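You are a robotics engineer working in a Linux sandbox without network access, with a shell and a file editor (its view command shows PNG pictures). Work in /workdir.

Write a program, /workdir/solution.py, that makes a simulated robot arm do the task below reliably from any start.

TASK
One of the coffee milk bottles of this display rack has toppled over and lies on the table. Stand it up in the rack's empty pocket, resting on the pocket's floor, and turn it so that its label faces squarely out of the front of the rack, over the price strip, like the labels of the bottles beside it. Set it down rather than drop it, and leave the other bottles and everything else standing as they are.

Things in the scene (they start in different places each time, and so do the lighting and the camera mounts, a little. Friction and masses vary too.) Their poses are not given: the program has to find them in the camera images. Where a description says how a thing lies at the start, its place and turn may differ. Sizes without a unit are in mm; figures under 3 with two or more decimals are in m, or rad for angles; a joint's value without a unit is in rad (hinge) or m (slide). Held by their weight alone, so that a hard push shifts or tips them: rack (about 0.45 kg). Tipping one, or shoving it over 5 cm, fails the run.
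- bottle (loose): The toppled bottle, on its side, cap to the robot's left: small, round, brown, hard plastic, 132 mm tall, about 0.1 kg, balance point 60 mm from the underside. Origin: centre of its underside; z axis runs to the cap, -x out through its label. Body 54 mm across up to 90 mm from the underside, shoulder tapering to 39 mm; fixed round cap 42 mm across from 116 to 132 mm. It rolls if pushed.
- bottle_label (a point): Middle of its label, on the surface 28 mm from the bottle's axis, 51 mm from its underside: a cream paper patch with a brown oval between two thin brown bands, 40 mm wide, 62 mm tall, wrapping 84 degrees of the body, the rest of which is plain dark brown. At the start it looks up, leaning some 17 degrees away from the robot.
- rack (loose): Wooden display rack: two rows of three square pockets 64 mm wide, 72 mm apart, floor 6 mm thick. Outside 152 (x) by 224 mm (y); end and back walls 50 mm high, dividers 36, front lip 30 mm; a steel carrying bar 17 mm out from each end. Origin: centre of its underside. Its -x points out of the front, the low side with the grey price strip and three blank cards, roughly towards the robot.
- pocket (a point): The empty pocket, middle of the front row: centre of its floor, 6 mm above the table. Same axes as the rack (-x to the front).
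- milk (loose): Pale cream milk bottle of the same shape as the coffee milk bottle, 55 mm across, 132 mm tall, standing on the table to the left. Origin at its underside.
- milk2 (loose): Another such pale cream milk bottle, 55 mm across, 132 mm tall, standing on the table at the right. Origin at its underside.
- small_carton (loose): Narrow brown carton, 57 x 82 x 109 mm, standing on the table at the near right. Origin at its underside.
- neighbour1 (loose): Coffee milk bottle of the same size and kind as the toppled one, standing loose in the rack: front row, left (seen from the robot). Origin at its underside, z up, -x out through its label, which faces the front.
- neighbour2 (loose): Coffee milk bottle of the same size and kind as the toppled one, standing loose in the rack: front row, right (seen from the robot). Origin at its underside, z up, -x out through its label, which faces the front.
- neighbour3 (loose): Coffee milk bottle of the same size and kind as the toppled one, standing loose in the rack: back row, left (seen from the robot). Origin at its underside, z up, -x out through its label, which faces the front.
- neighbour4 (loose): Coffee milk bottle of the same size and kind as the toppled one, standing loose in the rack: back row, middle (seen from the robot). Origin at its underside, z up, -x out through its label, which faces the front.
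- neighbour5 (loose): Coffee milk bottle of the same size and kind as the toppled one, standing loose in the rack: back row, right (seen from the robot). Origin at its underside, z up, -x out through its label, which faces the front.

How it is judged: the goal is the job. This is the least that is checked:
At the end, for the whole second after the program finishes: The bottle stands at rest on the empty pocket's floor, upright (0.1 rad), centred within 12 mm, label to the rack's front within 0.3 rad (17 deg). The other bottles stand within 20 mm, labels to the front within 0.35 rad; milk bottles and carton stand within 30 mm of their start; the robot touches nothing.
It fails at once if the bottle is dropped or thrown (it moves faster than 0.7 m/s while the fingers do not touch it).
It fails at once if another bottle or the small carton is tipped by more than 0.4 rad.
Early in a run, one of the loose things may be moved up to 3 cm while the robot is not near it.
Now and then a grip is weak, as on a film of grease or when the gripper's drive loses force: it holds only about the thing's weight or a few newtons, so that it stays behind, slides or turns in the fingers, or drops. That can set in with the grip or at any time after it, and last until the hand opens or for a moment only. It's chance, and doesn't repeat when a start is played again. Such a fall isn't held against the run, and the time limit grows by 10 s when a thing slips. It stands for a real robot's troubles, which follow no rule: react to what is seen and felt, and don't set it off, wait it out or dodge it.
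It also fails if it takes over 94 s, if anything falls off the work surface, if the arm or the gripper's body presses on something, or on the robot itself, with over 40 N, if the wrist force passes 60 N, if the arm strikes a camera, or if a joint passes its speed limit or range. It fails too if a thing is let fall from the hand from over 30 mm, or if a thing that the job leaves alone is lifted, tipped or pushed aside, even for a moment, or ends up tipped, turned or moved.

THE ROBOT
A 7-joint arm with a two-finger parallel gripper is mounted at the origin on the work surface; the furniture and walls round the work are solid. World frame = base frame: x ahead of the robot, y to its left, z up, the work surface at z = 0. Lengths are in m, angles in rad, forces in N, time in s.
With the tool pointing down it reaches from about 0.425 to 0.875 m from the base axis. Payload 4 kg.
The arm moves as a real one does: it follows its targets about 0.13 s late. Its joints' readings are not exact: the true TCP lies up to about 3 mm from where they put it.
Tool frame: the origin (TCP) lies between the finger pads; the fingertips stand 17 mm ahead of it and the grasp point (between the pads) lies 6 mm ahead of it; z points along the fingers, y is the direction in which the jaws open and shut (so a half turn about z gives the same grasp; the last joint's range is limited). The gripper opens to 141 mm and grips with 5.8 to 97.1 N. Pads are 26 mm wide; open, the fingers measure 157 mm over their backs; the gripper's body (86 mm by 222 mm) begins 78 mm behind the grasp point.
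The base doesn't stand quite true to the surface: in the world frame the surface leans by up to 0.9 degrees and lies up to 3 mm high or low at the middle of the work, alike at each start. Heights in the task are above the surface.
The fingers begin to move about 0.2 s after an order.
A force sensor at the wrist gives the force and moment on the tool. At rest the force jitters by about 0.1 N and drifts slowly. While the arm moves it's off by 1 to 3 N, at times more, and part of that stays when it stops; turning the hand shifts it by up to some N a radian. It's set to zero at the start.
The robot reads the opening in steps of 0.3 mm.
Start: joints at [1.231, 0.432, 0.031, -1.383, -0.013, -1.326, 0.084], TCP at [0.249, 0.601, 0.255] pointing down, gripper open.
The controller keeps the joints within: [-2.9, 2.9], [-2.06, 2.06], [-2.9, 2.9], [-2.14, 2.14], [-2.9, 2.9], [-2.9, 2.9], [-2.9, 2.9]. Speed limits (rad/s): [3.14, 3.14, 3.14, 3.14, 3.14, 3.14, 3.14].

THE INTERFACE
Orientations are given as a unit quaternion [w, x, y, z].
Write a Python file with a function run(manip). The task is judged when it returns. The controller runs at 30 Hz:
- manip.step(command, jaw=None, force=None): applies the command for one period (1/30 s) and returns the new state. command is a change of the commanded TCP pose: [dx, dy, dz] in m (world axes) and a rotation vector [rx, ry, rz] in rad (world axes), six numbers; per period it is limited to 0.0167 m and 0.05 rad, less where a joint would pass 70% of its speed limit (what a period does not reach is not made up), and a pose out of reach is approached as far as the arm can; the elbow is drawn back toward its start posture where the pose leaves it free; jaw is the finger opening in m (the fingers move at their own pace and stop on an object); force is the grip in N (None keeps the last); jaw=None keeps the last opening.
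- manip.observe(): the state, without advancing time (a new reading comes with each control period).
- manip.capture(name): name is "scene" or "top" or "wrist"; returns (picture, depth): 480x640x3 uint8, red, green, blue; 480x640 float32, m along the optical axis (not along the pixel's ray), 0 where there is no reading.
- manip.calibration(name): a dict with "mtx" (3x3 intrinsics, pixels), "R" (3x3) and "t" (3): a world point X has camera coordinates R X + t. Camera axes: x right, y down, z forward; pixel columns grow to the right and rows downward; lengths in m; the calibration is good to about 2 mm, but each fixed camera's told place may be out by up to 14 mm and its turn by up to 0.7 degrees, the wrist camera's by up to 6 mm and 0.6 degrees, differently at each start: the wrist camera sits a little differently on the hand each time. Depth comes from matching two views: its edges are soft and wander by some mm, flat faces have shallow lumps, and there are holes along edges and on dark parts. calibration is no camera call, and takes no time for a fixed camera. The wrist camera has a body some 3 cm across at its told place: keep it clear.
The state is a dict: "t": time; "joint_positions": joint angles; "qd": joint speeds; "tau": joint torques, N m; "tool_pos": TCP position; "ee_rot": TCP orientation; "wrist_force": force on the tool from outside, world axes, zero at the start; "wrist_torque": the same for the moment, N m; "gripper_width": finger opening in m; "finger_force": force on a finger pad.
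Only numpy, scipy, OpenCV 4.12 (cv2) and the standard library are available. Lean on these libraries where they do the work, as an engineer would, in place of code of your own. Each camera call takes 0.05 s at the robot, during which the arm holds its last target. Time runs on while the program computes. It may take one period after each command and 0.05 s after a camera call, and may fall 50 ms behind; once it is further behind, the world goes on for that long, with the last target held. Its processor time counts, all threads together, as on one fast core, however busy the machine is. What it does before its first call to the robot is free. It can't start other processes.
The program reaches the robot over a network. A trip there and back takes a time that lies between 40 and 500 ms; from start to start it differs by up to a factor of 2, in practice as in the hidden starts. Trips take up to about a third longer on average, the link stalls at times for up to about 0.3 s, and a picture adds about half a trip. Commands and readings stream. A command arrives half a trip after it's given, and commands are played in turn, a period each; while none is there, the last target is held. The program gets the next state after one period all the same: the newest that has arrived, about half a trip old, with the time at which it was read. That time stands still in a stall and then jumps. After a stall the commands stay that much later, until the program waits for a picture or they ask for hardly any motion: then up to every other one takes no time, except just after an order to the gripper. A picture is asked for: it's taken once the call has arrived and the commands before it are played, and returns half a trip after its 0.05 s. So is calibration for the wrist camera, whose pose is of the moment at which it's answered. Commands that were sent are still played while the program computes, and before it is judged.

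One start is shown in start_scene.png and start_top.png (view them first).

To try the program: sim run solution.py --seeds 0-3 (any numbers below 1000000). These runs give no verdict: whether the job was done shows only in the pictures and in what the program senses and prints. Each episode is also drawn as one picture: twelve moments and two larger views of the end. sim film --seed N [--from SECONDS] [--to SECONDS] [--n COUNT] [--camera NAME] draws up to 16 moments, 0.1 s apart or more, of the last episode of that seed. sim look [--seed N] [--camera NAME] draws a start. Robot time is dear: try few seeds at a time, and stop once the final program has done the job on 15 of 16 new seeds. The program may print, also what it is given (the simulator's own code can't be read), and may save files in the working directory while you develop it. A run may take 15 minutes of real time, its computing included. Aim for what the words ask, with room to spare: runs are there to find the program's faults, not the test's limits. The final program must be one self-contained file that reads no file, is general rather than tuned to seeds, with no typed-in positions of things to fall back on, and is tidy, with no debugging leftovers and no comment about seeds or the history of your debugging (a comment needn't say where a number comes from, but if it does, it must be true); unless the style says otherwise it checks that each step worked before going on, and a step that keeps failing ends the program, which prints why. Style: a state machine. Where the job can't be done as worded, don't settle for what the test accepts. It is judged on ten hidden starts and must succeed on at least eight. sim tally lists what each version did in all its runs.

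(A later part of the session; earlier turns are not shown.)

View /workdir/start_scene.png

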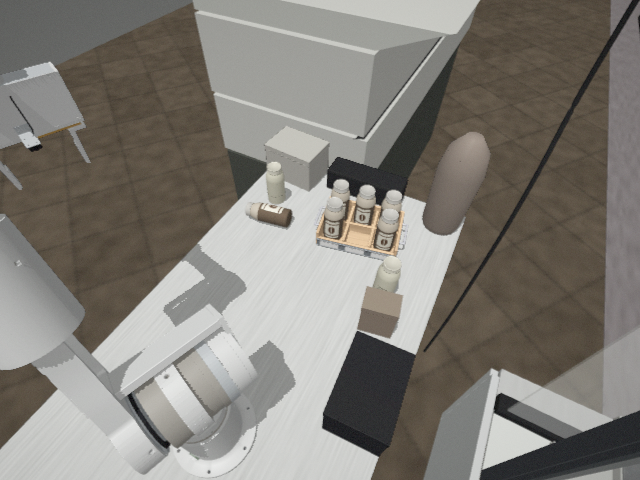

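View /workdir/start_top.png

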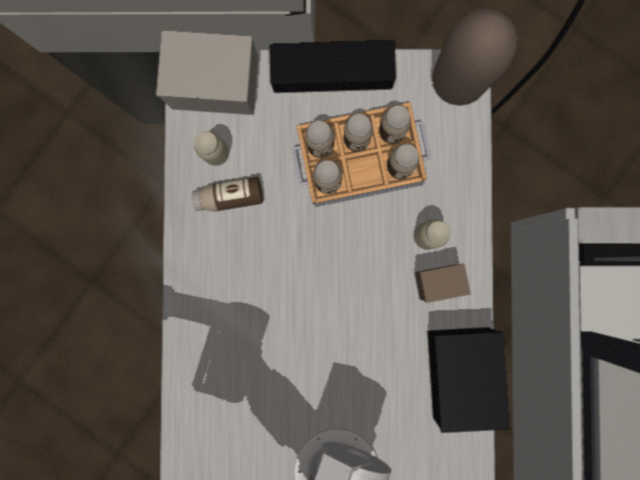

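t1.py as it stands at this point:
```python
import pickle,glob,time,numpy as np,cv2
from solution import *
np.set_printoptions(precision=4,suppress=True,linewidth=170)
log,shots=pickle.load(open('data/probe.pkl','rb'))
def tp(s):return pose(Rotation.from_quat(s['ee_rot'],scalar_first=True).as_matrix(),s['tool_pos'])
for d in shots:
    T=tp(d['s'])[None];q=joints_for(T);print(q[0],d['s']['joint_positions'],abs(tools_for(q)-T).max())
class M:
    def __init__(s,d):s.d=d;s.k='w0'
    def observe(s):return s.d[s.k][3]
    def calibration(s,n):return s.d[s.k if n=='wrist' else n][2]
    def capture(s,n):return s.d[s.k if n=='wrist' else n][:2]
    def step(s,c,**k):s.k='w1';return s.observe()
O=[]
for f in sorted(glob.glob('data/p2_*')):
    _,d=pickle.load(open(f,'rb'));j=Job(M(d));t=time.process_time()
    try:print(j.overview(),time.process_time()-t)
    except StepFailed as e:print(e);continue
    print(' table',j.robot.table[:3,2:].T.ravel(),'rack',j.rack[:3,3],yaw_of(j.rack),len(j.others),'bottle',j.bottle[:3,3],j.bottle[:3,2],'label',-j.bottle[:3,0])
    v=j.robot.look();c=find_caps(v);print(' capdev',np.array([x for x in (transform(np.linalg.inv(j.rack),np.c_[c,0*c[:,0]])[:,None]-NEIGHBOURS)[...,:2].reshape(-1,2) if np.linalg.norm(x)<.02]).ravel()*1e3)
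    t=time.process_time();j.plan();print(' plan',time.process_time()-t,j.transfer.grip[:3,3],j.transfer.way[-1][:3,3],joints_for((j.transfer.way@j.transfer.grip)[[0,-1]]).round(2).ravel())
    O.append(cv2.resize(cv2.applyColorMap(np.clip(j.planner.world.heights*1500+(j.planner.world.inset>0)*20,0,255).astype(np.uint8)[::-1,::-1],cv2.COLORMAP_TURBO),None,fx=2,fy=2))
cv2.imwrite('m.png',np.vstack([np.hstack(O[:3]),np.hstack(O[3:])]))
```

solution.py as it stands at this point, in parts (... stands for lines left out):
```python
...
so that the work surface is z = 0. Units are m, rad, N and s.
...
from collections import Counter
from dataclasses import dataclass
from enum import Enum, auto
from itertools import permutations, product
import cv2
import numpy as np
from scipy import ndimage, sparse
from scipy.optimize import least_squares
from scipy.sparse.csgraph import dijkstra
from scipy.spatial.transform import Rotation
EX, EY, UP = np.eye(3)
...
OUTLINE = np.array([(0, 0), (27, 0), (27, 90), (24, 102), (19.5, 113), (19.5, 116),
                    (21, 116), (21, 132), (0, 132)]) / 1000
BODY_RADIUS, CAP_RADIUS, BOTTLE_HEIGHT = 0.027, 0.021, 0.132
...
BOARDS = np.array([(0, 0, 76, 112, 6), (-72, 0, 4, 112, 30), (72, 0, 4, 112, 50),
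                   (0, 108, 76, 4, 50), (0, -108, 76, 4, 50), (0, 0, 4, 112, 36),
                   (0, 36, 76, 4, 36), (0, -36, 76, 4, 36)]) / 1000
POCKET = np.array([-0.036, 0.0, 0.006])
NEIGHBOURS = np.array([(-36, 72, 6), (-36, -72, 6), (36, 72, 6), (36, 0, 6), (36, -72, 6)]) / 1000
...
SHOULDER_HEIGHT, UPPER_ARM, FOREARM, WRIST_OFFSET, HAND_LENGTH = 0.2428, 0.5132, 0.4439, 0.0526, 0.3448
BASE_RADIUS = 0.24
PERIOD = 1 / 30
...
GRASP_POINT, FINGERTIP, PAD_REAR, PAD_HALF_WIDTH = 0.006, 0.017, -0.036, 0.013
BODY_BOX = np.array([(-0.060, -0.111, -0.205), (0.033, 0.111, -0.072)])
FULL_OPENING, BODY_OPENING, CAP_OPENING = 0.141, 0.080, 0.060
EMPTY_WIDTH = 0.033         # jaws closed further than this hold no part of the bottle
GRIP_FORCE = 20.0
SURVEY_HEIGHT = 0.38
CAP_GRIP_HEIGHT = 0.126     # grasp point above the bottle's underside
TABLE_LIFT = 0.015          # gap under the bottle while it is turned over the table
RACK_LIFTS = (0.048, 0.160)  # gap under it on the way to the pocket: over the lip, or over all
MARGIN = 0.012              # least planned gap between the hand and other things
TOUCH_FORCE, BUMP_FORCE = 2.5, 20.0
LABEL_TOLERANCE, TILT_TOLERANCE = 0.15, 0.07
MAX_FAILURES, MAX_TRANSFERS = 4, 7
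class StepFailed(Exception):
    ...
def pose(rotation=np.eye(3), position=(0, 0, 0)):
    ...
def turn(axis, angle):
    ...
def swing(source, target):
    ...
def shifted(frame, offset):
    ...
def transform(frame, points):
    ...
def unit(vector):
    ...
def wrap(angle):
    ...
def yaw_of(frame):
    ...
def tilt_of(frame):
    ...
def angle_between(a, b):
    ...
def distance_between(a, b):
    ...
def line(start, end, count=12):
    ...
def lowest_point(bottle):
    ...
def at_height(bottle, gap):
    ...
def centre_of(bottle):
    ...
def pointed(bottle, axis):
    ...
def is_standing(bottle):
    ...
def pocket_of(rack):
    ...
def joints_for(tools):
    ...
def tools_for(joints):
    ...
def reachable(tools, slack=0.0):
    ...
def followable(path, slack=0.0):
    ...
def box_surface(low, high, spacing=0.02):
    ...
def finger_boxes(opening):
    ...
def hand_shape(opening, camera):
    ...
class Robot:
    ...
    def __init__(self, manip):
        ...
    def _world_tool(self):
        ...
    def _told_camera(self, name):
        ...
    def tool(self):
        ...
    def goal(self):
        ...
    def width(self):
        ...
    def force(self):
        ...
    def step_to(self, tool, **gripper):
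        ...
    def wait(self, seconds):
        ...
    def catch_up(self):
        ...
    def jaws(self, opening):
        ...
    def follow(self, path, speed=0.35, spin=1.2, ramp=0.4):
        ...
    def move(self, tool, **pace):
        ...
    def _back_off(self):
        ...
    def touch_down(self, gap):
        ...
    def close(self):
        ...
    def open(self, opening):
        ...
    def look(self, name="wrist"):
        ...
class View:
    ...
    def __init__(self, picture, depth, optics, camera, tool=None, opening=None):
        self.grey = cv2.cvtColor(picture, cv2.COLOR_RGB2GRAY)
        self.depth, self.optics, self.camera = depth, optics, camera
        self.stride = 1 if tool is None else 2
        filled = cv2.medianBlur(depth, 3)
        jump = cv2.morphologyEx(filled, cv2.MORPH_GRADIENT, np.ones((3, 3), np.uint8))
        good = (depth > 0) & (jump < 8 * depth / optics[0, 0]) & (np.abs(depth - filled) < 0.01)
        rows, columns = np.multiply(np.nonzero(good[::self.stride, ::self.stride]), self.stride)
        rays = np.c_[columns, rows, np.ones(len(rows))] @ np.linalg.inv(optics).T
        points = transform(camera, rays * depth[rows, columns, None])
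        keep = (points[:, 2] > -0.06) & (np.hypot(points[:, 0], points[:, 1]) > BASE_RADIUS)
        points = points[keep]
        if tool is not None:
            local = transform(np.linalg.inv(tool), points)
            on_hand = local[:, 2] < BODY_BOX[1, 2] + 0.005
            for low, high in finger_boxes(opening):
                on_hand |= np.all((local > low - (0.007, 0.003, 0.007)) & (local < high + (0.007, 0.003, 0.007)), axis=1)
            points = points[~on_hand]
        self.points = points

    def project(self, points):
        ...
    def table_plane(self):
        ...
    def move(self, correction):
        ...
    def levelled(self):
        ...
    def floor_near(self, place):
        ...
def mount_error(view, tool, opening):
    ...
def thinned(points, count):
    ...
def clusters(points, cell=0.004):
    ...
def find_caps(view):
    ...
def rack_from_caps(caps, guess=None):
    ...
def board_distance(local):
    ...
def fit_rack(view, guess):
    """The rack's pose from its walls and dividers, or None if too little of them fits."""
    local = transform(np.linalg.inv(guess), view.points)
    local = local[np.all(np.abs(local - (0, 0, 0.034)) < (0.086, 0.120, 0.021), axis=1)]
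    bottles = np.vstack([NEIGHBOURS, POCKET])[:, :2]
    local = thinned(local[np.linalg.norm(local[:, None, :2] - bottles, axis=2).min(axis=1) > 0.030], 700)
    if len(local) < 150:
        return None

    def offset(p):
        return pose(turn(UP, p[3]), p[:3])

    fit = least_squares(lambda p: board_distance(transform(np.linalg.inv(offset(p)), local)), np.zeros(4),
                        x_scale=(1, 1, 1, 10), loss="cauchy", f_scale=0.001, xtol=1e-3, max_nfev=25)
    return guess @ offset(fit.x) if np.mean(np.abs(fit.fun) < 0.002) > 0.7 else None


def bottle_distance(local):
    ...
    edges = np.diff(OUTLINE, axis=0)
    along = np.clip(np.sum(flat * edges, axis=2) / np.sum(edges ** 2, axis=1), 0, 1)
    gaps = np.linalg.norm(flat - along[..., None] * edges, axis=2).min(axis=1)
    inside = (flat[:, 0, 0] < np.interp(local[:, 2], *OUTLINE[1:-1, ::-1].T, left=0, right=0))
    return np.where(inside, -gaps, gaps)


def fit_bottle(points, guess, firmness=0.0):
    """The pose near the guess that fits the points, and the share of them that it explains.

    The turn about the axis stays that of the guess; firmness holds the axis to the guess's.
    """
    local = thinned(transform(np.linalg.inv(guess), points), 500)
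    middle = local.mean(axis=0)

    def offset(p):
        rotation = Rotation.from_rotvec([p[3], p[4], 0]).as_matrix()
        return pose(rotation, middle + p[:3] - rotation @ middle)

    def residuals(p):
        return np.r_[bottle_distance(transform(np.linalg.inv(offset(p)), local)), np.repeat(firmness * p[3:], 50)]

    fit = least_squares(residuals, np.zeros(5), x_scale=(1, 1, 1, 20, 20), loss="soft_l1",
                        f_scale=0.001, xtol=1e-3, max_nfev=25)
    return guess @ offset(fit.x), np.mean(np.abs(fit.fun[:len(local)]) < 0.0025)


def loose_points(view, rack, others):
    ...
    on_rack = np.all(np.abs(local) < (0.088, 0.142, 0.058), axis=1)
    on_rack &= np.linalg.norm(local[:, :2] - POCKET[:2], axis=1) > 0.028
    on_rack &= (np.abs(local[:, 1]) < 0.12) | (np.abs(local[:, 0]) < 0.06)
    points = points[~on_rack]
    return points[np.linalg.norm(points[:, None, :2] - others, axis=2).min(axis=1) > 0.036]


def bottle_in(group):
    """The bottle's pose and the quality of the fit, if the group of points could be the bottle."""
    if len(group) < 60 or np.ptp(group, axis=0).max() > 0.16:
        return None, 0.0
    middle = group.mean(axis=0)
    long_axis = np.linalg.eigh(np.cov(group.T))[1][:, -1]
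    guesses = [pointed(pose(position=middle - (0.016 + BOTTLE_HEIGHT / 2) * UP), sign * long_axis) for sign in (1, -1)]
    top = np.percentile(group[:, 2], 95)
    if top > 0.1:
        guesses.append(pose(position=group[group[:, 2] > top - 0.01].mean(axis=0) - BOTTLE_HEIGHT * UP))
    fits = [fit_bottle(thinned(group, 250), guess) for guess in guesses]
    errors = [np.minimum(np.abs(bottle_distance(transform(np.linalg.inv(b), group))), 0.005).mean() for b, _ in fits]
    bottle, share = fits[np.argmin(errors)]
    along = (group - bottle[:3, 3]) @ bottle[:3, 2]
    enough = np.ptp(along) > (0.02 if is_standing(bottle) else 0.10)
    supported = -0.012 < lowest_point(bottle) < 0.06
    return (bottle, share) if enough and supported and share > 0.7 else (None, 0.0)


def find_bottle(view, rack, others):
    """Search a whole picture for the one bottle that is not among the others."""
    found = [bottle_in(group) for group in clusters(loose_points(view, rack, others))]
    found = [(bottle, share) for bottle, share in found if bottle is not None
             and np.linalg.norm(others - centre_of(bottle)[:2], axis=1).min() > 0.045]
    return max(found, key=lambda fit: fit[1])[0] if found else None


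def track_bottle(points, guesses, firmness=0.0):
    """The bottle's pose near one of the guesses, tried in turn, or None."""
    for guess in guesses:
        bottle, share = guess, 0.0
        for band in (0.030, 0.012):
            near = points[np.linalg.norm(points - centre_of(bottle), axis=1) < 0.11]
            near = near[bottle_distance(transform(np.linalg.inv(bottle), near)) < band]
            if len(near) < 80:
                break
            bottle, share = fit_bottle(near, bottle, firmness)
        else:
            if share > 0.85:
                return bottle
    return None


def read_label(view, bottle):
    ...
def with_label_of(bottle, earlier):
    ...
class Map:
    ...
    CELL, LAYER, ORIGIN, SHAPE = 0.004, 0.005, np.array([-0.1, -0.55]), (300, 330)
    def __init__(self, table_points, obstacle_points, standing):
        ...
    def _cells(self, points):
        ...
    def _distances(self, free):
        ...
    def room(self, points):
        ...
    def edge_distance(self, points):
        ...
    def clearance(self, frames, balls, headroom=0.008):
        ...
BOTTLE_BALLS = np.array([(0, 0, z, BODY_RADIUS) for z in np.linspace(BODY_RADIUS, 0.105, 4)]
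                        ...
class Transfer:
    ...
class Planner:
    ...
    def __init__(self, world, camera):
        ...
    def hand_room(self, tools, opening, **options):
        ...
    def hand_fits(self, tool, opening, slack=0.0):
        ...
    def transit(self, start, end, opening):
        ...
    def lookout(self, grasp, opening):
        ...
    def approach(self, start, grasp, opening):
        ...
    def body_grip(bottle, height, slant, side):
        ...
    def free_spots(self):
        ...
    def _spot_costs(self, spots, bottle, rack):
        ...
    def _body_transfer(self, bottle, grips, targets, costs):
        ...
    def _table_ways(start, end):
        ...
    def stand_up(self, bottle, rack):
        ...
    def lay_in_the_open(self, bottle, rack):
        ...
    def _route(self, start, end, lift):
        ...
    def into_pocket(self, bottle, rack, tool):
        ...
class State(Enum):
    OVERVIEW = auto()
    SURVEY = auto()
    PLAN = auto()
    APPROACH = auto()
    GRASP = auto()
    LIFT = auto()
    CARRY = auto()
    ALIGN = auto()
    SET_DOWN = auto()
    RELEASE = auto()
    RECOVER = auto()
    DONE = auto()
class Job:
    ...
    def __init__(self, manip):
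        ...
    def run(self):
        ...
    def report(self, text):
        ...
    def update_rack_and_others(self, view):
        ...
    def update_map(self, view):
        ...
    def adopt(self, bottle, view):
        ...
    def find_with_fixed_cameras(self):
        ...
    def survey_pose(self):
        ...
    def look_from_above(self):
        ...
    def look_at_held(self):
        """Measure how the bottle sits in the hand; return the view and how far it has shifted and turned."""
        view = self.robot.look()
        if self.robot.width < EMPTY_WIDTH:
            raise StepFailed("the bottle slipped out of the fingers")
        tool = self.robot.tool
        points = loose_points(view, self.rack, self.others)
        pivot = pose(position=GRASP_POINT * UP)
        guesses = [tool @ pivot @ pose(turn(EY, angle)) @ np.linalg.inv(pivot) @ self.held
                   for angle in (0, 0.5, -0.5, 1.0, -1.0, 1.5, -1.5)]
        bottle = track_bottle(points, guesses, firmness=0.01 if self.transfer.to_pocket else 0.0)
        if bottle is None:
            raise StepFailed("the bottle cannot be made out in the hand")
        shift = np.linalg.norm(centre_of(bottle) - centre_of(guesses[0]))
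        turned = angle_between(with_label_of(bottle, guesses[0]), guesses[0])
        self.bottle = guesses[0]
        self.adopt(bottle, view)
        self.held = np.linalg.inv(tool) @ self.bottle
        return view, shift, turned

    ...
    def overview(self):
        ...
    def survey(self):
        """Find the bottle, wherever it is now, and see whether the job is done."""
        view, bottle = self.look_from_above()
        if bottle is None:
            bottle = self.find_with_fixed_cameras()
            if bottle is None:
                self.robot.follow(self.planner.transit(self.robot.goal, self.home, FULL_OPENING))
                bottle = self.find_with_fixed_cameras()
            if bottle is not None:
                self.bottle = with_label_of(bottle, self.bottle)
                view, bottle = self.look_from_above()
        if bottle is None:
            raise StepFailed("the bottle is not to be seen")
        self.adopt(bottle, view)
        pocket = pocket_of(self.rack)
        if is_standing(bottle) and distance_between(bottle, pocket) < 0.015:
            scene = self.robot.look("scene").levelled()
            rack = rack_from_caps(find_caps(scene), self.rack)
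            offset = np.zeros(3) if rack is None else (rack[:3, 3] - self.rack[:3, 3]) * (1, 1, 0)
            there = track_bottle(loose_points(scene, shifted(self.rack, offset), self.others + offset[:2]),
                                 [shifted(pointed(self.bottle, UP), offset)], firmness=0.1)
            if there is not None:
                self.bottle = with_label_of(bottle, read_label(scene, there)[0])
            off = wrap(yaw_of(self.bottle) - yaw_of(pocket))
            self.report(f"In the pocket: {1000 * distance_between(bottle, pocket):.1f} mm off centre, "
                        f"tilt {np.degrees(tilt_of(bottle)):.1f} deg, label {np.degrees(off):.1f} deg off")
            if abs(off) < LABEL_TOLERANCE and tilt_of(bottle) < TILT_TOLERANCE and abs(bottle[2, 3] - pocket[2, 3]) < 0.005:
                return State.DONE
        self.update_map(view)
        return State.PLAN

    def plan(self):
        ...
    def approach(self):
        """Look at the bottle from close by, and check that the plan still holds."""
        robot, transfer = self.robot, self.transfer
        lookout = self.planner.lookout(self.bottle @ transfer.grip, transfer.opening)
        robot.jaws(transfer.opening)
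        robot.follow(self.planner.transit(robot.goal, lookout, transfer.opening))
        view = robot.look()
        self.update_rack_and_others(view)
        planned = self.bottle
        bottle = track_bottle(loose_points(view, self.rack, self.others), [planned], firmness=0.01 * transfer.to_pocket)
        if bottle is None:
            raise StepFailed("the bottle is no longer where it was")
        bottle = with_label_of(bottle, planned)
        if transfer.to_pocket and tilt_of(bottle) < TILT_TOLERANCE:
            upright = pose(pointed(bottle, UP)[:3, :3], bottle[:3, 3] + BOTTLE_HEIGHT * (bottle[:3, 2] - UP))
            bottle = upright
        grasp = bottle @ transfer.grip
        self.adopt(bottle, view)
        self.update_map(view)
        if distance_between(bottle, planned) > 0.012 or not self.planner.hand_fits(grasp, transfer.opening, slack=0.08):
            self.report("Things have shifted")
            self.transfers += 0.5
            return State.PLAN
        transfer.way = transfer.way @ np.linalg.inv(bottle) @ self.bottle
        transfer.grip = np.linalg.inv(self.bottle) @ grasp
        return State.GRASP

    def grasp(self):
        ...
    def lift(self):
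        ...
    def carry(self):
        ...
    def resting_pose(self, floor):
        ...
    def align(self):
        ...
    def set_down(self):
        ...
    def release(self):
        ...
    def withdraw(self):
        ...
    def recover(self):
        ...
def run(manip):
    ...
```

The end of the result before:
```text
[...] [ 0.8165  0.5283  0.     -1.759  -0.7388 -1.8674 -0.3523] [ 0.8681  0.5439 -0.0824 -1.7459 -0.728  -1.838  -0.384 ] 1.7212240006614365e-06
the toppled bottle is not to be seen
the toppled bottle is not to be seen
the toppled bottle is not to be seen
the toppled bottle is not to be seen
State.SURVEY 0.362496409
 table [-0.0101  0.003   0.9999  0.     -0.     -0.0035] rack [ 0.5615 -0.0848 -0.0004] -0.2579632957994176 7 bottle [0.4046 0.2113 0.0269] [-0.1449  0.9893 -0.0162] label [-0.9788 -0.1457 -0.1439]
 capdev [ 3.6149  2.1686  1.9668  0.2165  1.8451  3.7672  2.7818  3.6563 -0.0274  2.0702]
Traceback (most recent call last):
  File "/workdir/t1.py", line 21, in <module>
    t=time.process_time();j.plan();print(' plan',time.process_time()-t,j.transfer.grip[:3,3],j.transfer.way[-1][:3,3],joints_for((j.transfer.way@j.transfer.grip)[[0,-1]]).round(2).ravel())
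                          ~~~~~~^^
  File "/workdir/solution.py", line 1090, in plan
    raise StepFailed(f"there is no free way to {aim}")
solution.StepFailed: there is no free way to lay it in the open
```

```bash
cd /workdir; wc solution.py; cat > t2.py <<'E'
import pickle,glob,time,numpy as np,cv2
from solution import *
np.set_printoptions(precision=4,suppress=True,linewidth=170)
O=[]
for f in sorted(glob.glob('data/p2_*')):
    _,d=pickle.load(open(f,'rb'));c=d['top'][2]
    v=View(*d['top'][:2],c['mtx'],np.linalg.inv(pose(c['R'],c['t']))).levelled()
    caps=find_caps(v);rack=rack_from_caps(caps);print(len(caps))
    for g in clusters(loose_points(v,rack,caps)):
        if len(g)>60 and g[:,2].max()<.07 and np.ptp(g,axis=0).max()<.2:
            m=g.mean(0);a=np.linalg.eigh(np.cov(g.T))[1][:,-1]
            for s in(1,-1):
                b,sh=fit_bottle(g,pointed(pose(position=m-.082*UP),s*a));e=bottle_distance(transform(np.linalg.inv(b),g))
                print(' ',len(g),np.ptp(g,axis=0),b[:3,3],b[:3,2],sh,np.minimum(abs(e),.005).mean())
    o=np.zeros((450,600,3),np.uint8);P=v.points[np.argsort(v.points[:,2])];P=P[(P[:,0]>.3)&(P[:,0]<.75)&(abs(P[:,1]-.05)<.3)]
    col=cv2.applyColorMap(np.clip(P[:,2]*1500+20,0,255).astype(np.uint8)[:,None],cv2.COLORMAP_TURBO)[:,0]
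    for p,k in zip(P,col):cv2.circle(o,(int((.35-p[1])*1e3),int((.75-p[0])*1e3)),1,k.tolist(),-1)
    O.append(o)
cv2.imwrite('m.png',np.vstack([np.hstack(O[:3]),np.hstack(O[3:])]))
E
python3 t2.py
```

View /workdir/m.png

```text
 1223  6702 59290 solution.py
6
  158 [0.0322 0.0169 0.0216] [ 0.328  -0.6431 -0.0173] [-0.862   0.4429  0.2466] 0.5949367088607594 0.002391446341823329
  158 [0.0322 0.0169 0.0216] [ 0.2443 -0.5843  0.0048] [-0.036  -0.9953 -0.0899] 0.7341772151898734 0.0018075607523410902
  1521 [0.0654 0.1388 0.0449] [0.5416 0.2098 0.0185] [-0.1398 -0.9842  0.1083] 0.668 0.002118945867511602
  1521 [0.0654 0.1388 0.0449] [0.5243 0.0816 0.0256] [ 0.1196  0.9928 -0.0024] 0.672 0.0020416132381125304
7
  84 [0.0248 0.0156 0.02  ] [ 0.2535 -0.6128  0.0167] [-0.968   0.1314  0.2139] 0.7142857142857143 0.0017737456000207687
  84 [0.0248 0.0156 0.02  ] [ 0.163  -0.6047  0.0496] [ 0.9266 -0.0731 -0.369 ] 0.7023809523809523 0.00183861524475842
  1496 [0.0611 0.1437 0.0464] [0.426  0.1935 0.0272] [-0.108   0.994  -0.0162] 0.658 0.0020320442890907923
  1496 [0.0611 0.1437 0.0464] [0.413  0.3228 0.0179] [ 0.0973 -0.9868  0.1297] 0.59 0.002203708830525449
6
  1378 [0.0776 0.1298 0.047 ] [0.5509 0.0763 0.0259] [-0.3425  0.9395  0.0083] 0.69 0.0020221602035883244
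  1378 [0.0776 0.1298 0.047 ] [0.5081 0.197  0.0201] [ 0.3267 -0.9399  0.0996] 0.61 0.002317750562703677
7
  105 [0.0319 0.0196 0.0233] [ 0.3157 -0.5617  0.0038] [-0.9966 -0.0756  0.0324] 0.6571428571428571 0.0022387912946916135
  105 [0.0319 0.0196 0.0233] [ 0.2297 -0.5752  0.0054] [0.9189 0.3941 0.0165] 0.6761904761904762 0.0020636752274926407
  1542 [0.0524 0.1369 0.0497] [0.5353 0.3154 0.0217] [-0.0228 -0.9954  0.0931] 0.608 0.0022713200942327703
  1542 [0.0524 0.1369 0.0497] [0.5336 0.1836 0.0264] [0.009  0.9997 0.0216] 0.656 0.0021188694517945395
7
  1514 [0.0671 0.1318 0.0475] [0.3819 0.2172 0.0264] [-0.1413  0.9899 -0.0076] 0.742 0.0019227859356245932
  1514 [0.0671 0.1318 0.0475] [0.3657 0.3314 0.0226] [ 0.1425 -0.9878  0.0626] 0.63 0.0022343858054767476
7
  1506 [0.0576 0.1383 0.0491] [0.3678 0.2019 0.0221] [0.0189 0.9986 0.0502] 0.704 0.00198920758766882
  1506 [0.0576 0.1383 0.0491] [0.3719 0.3256 0.0233] [-0.036  -0.9987  0.0355] 0.638 0.0022388706368383477
```

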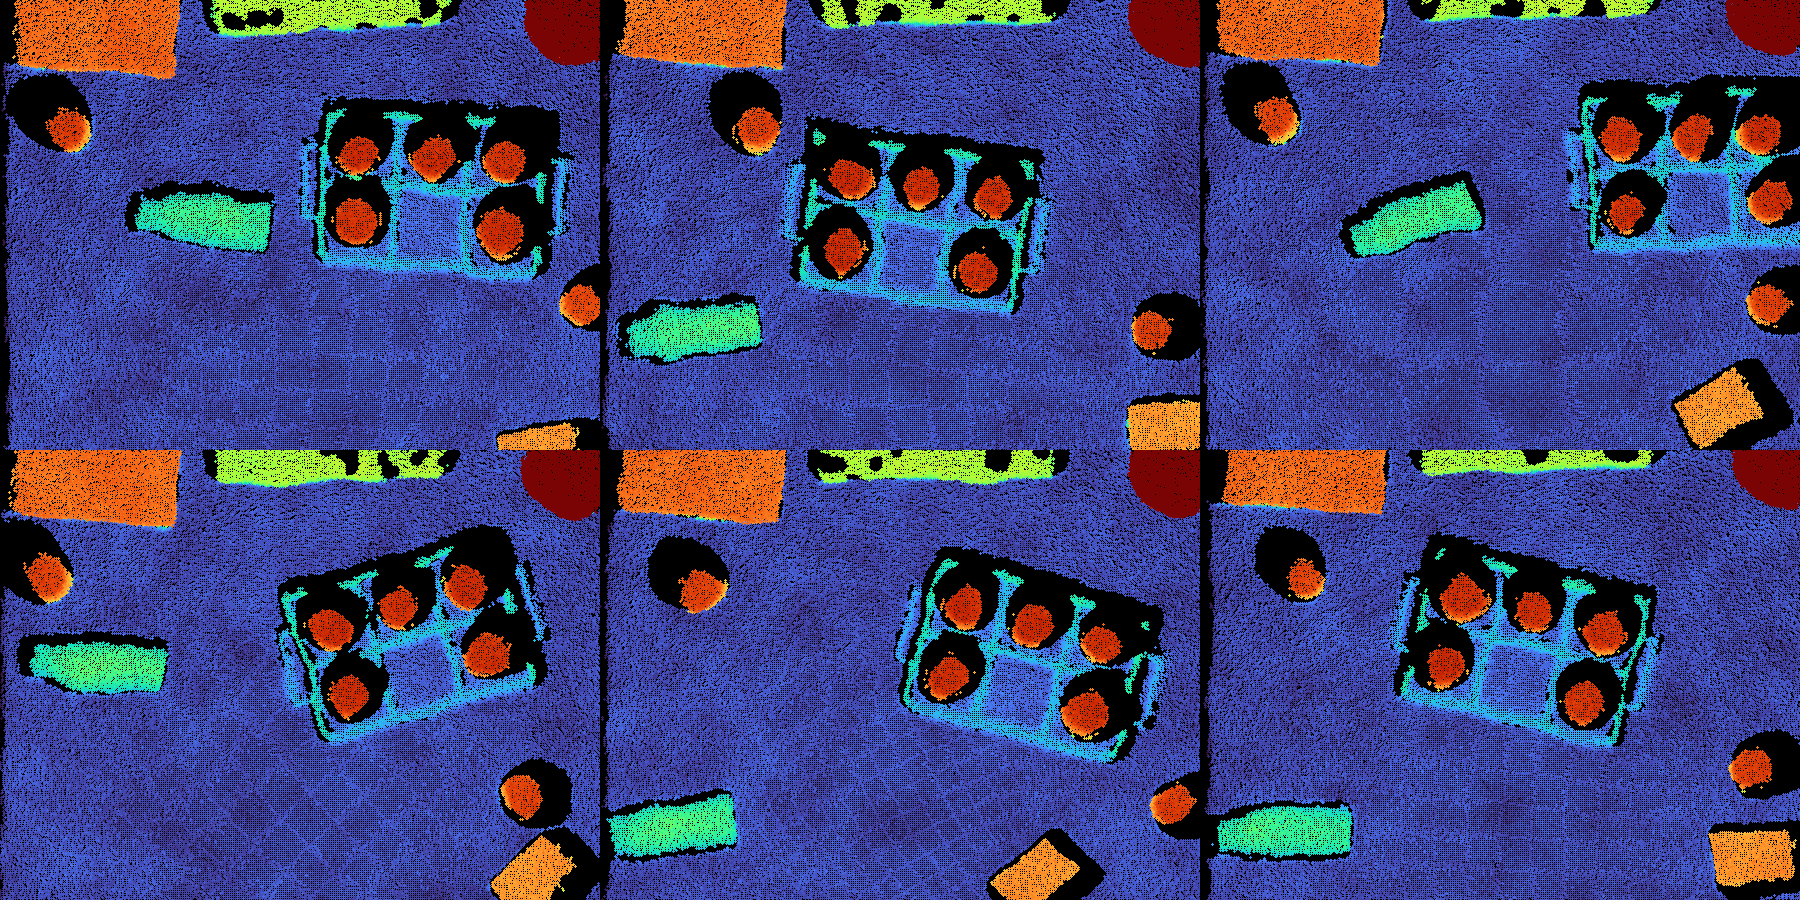

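```bash
cd /workdir; python3 - <<'E'
import re
s=open('solution.py').read()
s=s.replace('''        self.stride = 1 if tool is None else 2
''','''        self.tolerance = 0.005 if tool is None else 0.0025     # of a point from the surface it is on
        stride = 1 if tool is None else 2
''').replace("good[::self.stride, ::self.stride]), self.stride)","good[::stride, ::stride]), stride)")
s=s.replace("def fit_bottle(points, guess, firmness=0.0):","def fit_bottle(points, guess, tolerance, firmness=0.0):")
s=s.replace('''                        f_scale=0.001, xtol=1e-3, max_nfev=25)
    return guess @ offset(fit.x), np.mean(np.abs(fit.fun[:len(local)]) < 0.0025)''','''                        f_scale=0.4 * tolerance, xtol=1e-3, max_nfev=25)
    return guess @ offset(fit.x), np.mean(np.abs(fit.fun[:len(local)]) < tolerance)''')
s=s.replace("def bottle_in(group):","def bottle_in(group, tolerance):").replace("fit_bottle(thinned(group, 250), guess)","fit_bottle(thinned(group, 250), guess, tolerance)")
s=s.replace("bottle_in(group) for","bottle_in(group, view.tolerance) for").replace("share > 0.7 else","share > 0.8 else")
s=s.replace("def track_bottle(points, guesses, firmness=0.0):","def track_bottle(view, rack, others, guesses, firmness=0.0):")
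s=s.replace('''    for guess in guesses:
        bottle, share = guess, 0.0''','''    points = loose_points(view, rack, others)
    for guess in guesses:
        bottle, share = guess, 0.0''').replace("fit_bottle(near, bottle, firmness)","fit_bottle(near, bottle, view.tolerance, firmness)")
s=s.replace('''        points = loose_points(view, self.rack, self.others)
        pivot''','''        pivot''').replace("track_bottle(points, guesses, f","track_bottle(view, self.rack, self.others, guesses, f")
s=s.replace("track_bottle(loose_points(scene, shifted(self.rack, offset), self.others + offset[:2]),","track_bottle(scene, shifted(self.rack, offset), self.others + offset[:2],")
s=s.replace("track_bottle(loose_points(view, self.rack, self.others), [planned]","track_bottle(view, self.rack, self.others, [planned]")
open('solution.py','w').write(s)
t=open('t1.py').read()
t=t.replace("    t=time.process_time();j.plan()","    V.append(draw(j.robot.manip.capture('wrist')[0],v,j.rack,j.bottle))\n    t=time.process_time();j.plan()").replace("O=[]","O=[];V=[]\nfrom viz import draw")
t+="cv2.imwrite('m2.png',np.vstack([np.hstack([x[100:700,100:1280] for x in V[i:i+2]]) for i in(0,2,4)]))\n"
t=t.replace("j.plan();print","\n    try:j.plan()\n    except StepFailed as e:print(e);O.append(np.zeros((600,660,3),np.uint8));continue\n    print")
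open('t1.py','w').write(t)
E
cat > viz.py <<'E'
import numpy as np,cv2
from solution import *
def draw(im,v,rack,bottle,k=2):
    o=cv2.resize(np.ascontiguousarray(im[...,::-1]),None,fx=k,fy=k,interpolation=cv2.INTER_CUBIC)
    def poly(P,c,cl=True):
        u,w,_=v.project(P);cv2.polylines(o,[(np.c_[(u+.5)*k-.5,(w+.5)*k-.5]*8).astype(np.int32)],cl,c,1,cv2.LINE_AA,3)
    a=np.linspace(0,2*np.pi,40)
    if rack is not None:
        for x,y,hx,hy,h in BOARDS[1:]:poly(transform(rack,np.array([[x+i*hx,y+j*hy,h] for i,j in((1,1),(1,-1),(-1,-1),(-1,1))])),(255,0,0))
        for n in NEIGHBOURS:poly(transform(rack,n+np.c_[.021*np.cos(a),.021*np.sin(a),.132+0*a]),(0,255,0))
    if bottle is not None:
        for r,z in((.027,0),(.027,.09),(.021,.132)):poly(transform(bottle,np.c_[r*np.cos(a),r*np.sin(a),z+0*a]),(0,0,255))
        for t in(-.733,0,.733):poly(transform(bottle,np.array([[-.027*np.cos(t),.027*np.sin(t),z] for z in(.02,.082)])),(0,255,255),False)
    return o
E
OMP_NUM_THREADS=1 OPENBLAS_NUM_THREADS=1 python3 t1.py | tail -n +8
```

View /workdir/m2.png

View /workdir/m.png

```text
State.PLAN 0.40942714300000005
 table [-0.0121  0.0043  0.9999  0.     -0.     -0.005 ] rack [ 0.5801 -0.0911 -0.0005] -0.07836341638640697 7 bottle [0.5707 0.0697 0.0282] [ 0.103   0.9945 -0.0183] label [ 0.2839 -0.0118  0.9588]
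 capdev [ 1.7662  1.3792  3.2724  2.3774  1.2047  1.6843 -0.7895  0.9339 -1.5003  3.2981]
[  4.9 s] Bottle at [0.577 0.135 0.027]: going to lay it in the open
 plan 0.05080245900000002 [-0.0054  0.0016  0.0579] [0.47  0.104 0.042] [ 0.11  0.51  0.   -1.8   0.45 -0.81 -1.67  0.19  0.38  0.   -2.02  0.52 -0.74 -1.77]
State.PLAN 0.355374513
 table [-0.0141  0.0061  0.9999  0.0001 -0.     -0.0055] rack [ 0.5455  0.0269 -0.0003] -0.13119614138205607 7 bottle [0.4457 0.186  0.0274] [-0.1249  0.9921 -0.0122] label [0.2675 0.0455 0.9625]
 capdev [ 0.2052  4.1347  1.9839 -0.0995  1.4556  0.7525  1.5793  1.3857  2.104   1.5604]
[  5.3 s] Bottle at [0.437 0.252 0.027]: going to stand it up
 plan 0.036665218 [-0.0054  0.0015  0.0621] [0.41  0.17  0.015] [ 0.81  0.51  0.   -1.9  -0.34 -0.99  2.47  1.    0.86  0.   -1.81 -0.64 -1.59 -0.29]
State.PLAN 0.3934156419999999
 table [-0.0108  0.0042  0.9999  0.     -0.     -0.0059] rack [ 0.5911 -0.1542 -0.0007] 0.04912176823300084 7 bottle [0.5828 0.0597 0.0282] [-0.3014  0.9534 -0.0154] label [0.2575 0.0969 0.9614]
 capdev [ 0.2932  1.4361  2.0931  0.5958 -0.0804  2.0837  0.7507  1.9591 -1.844   6.4083]
[  4.6 s] Bottle at [0.563 0.123 0.027]: going to lay it in the open
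 plan 0.06621818100000021 [-0.0058  0.0016  0.06  ] [0.53  0.044 0.042] [ 0.3   0.5   0.   -1.81 -0.02 -0.83  1.58  0.29  0.45  0.   -1.9   0.   -0.79  1.86]
State.PLAN 0.4310723510000001
 table [-0.0108  0.0015  0.9999  0.     -0.     -0.0043] rack [ 0.5825 -0.0704 -0.0002] 0.26856537462942714 7 bottle [0.5744 0.1661 0.0278] [ 0.0806  0.9966 -0.0191] label [ 0.2677 -0.0032  0.9635]
 capdev [ 2.1101 -0.2923  2.0392 -0.2263  0.8904  1.089  -0.193   0.364   2.2801  0.4626]
there is no free way to lay it in the open
State.SURVEY 0.358980608
 table [-0.0101  0.003   0.9999  0.     -0.     -0.0035] rack [ 0.5615 -0.0848 -0.0004] -0.2579632957994176 7 bottle [0.4047 0.2113 0.027 ] [-0.1449  0.9893 -0.016 ] label [-0.9788 -0.1457 -0.1439]
 capdev [ 3.6149  2.1686  1.9668  0.2165  1.8451  3.7672  2.7818  3.6563 -0.0274  2.0702]
there is no free way to lay it in the open
State.SURVEY 0.3940036939999998
 table [-0.0148  0.0079  0.9999  0.0001 -0.     -0.0074] rack [ 0.5646  0.0172 -0.0003] -0.2583591189755009 7 bottle [0.3818 0.1957 0.0215] [0.0287 0.9979 0.0577] label [-0.998   0.0318 -0.0538]
 capdev [1.8268 2.5646 3.269  1.6584 1.512  2.496  3.6539 2.3594 1.3098 1.578 ]
there is no free way to lay it in the open
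```

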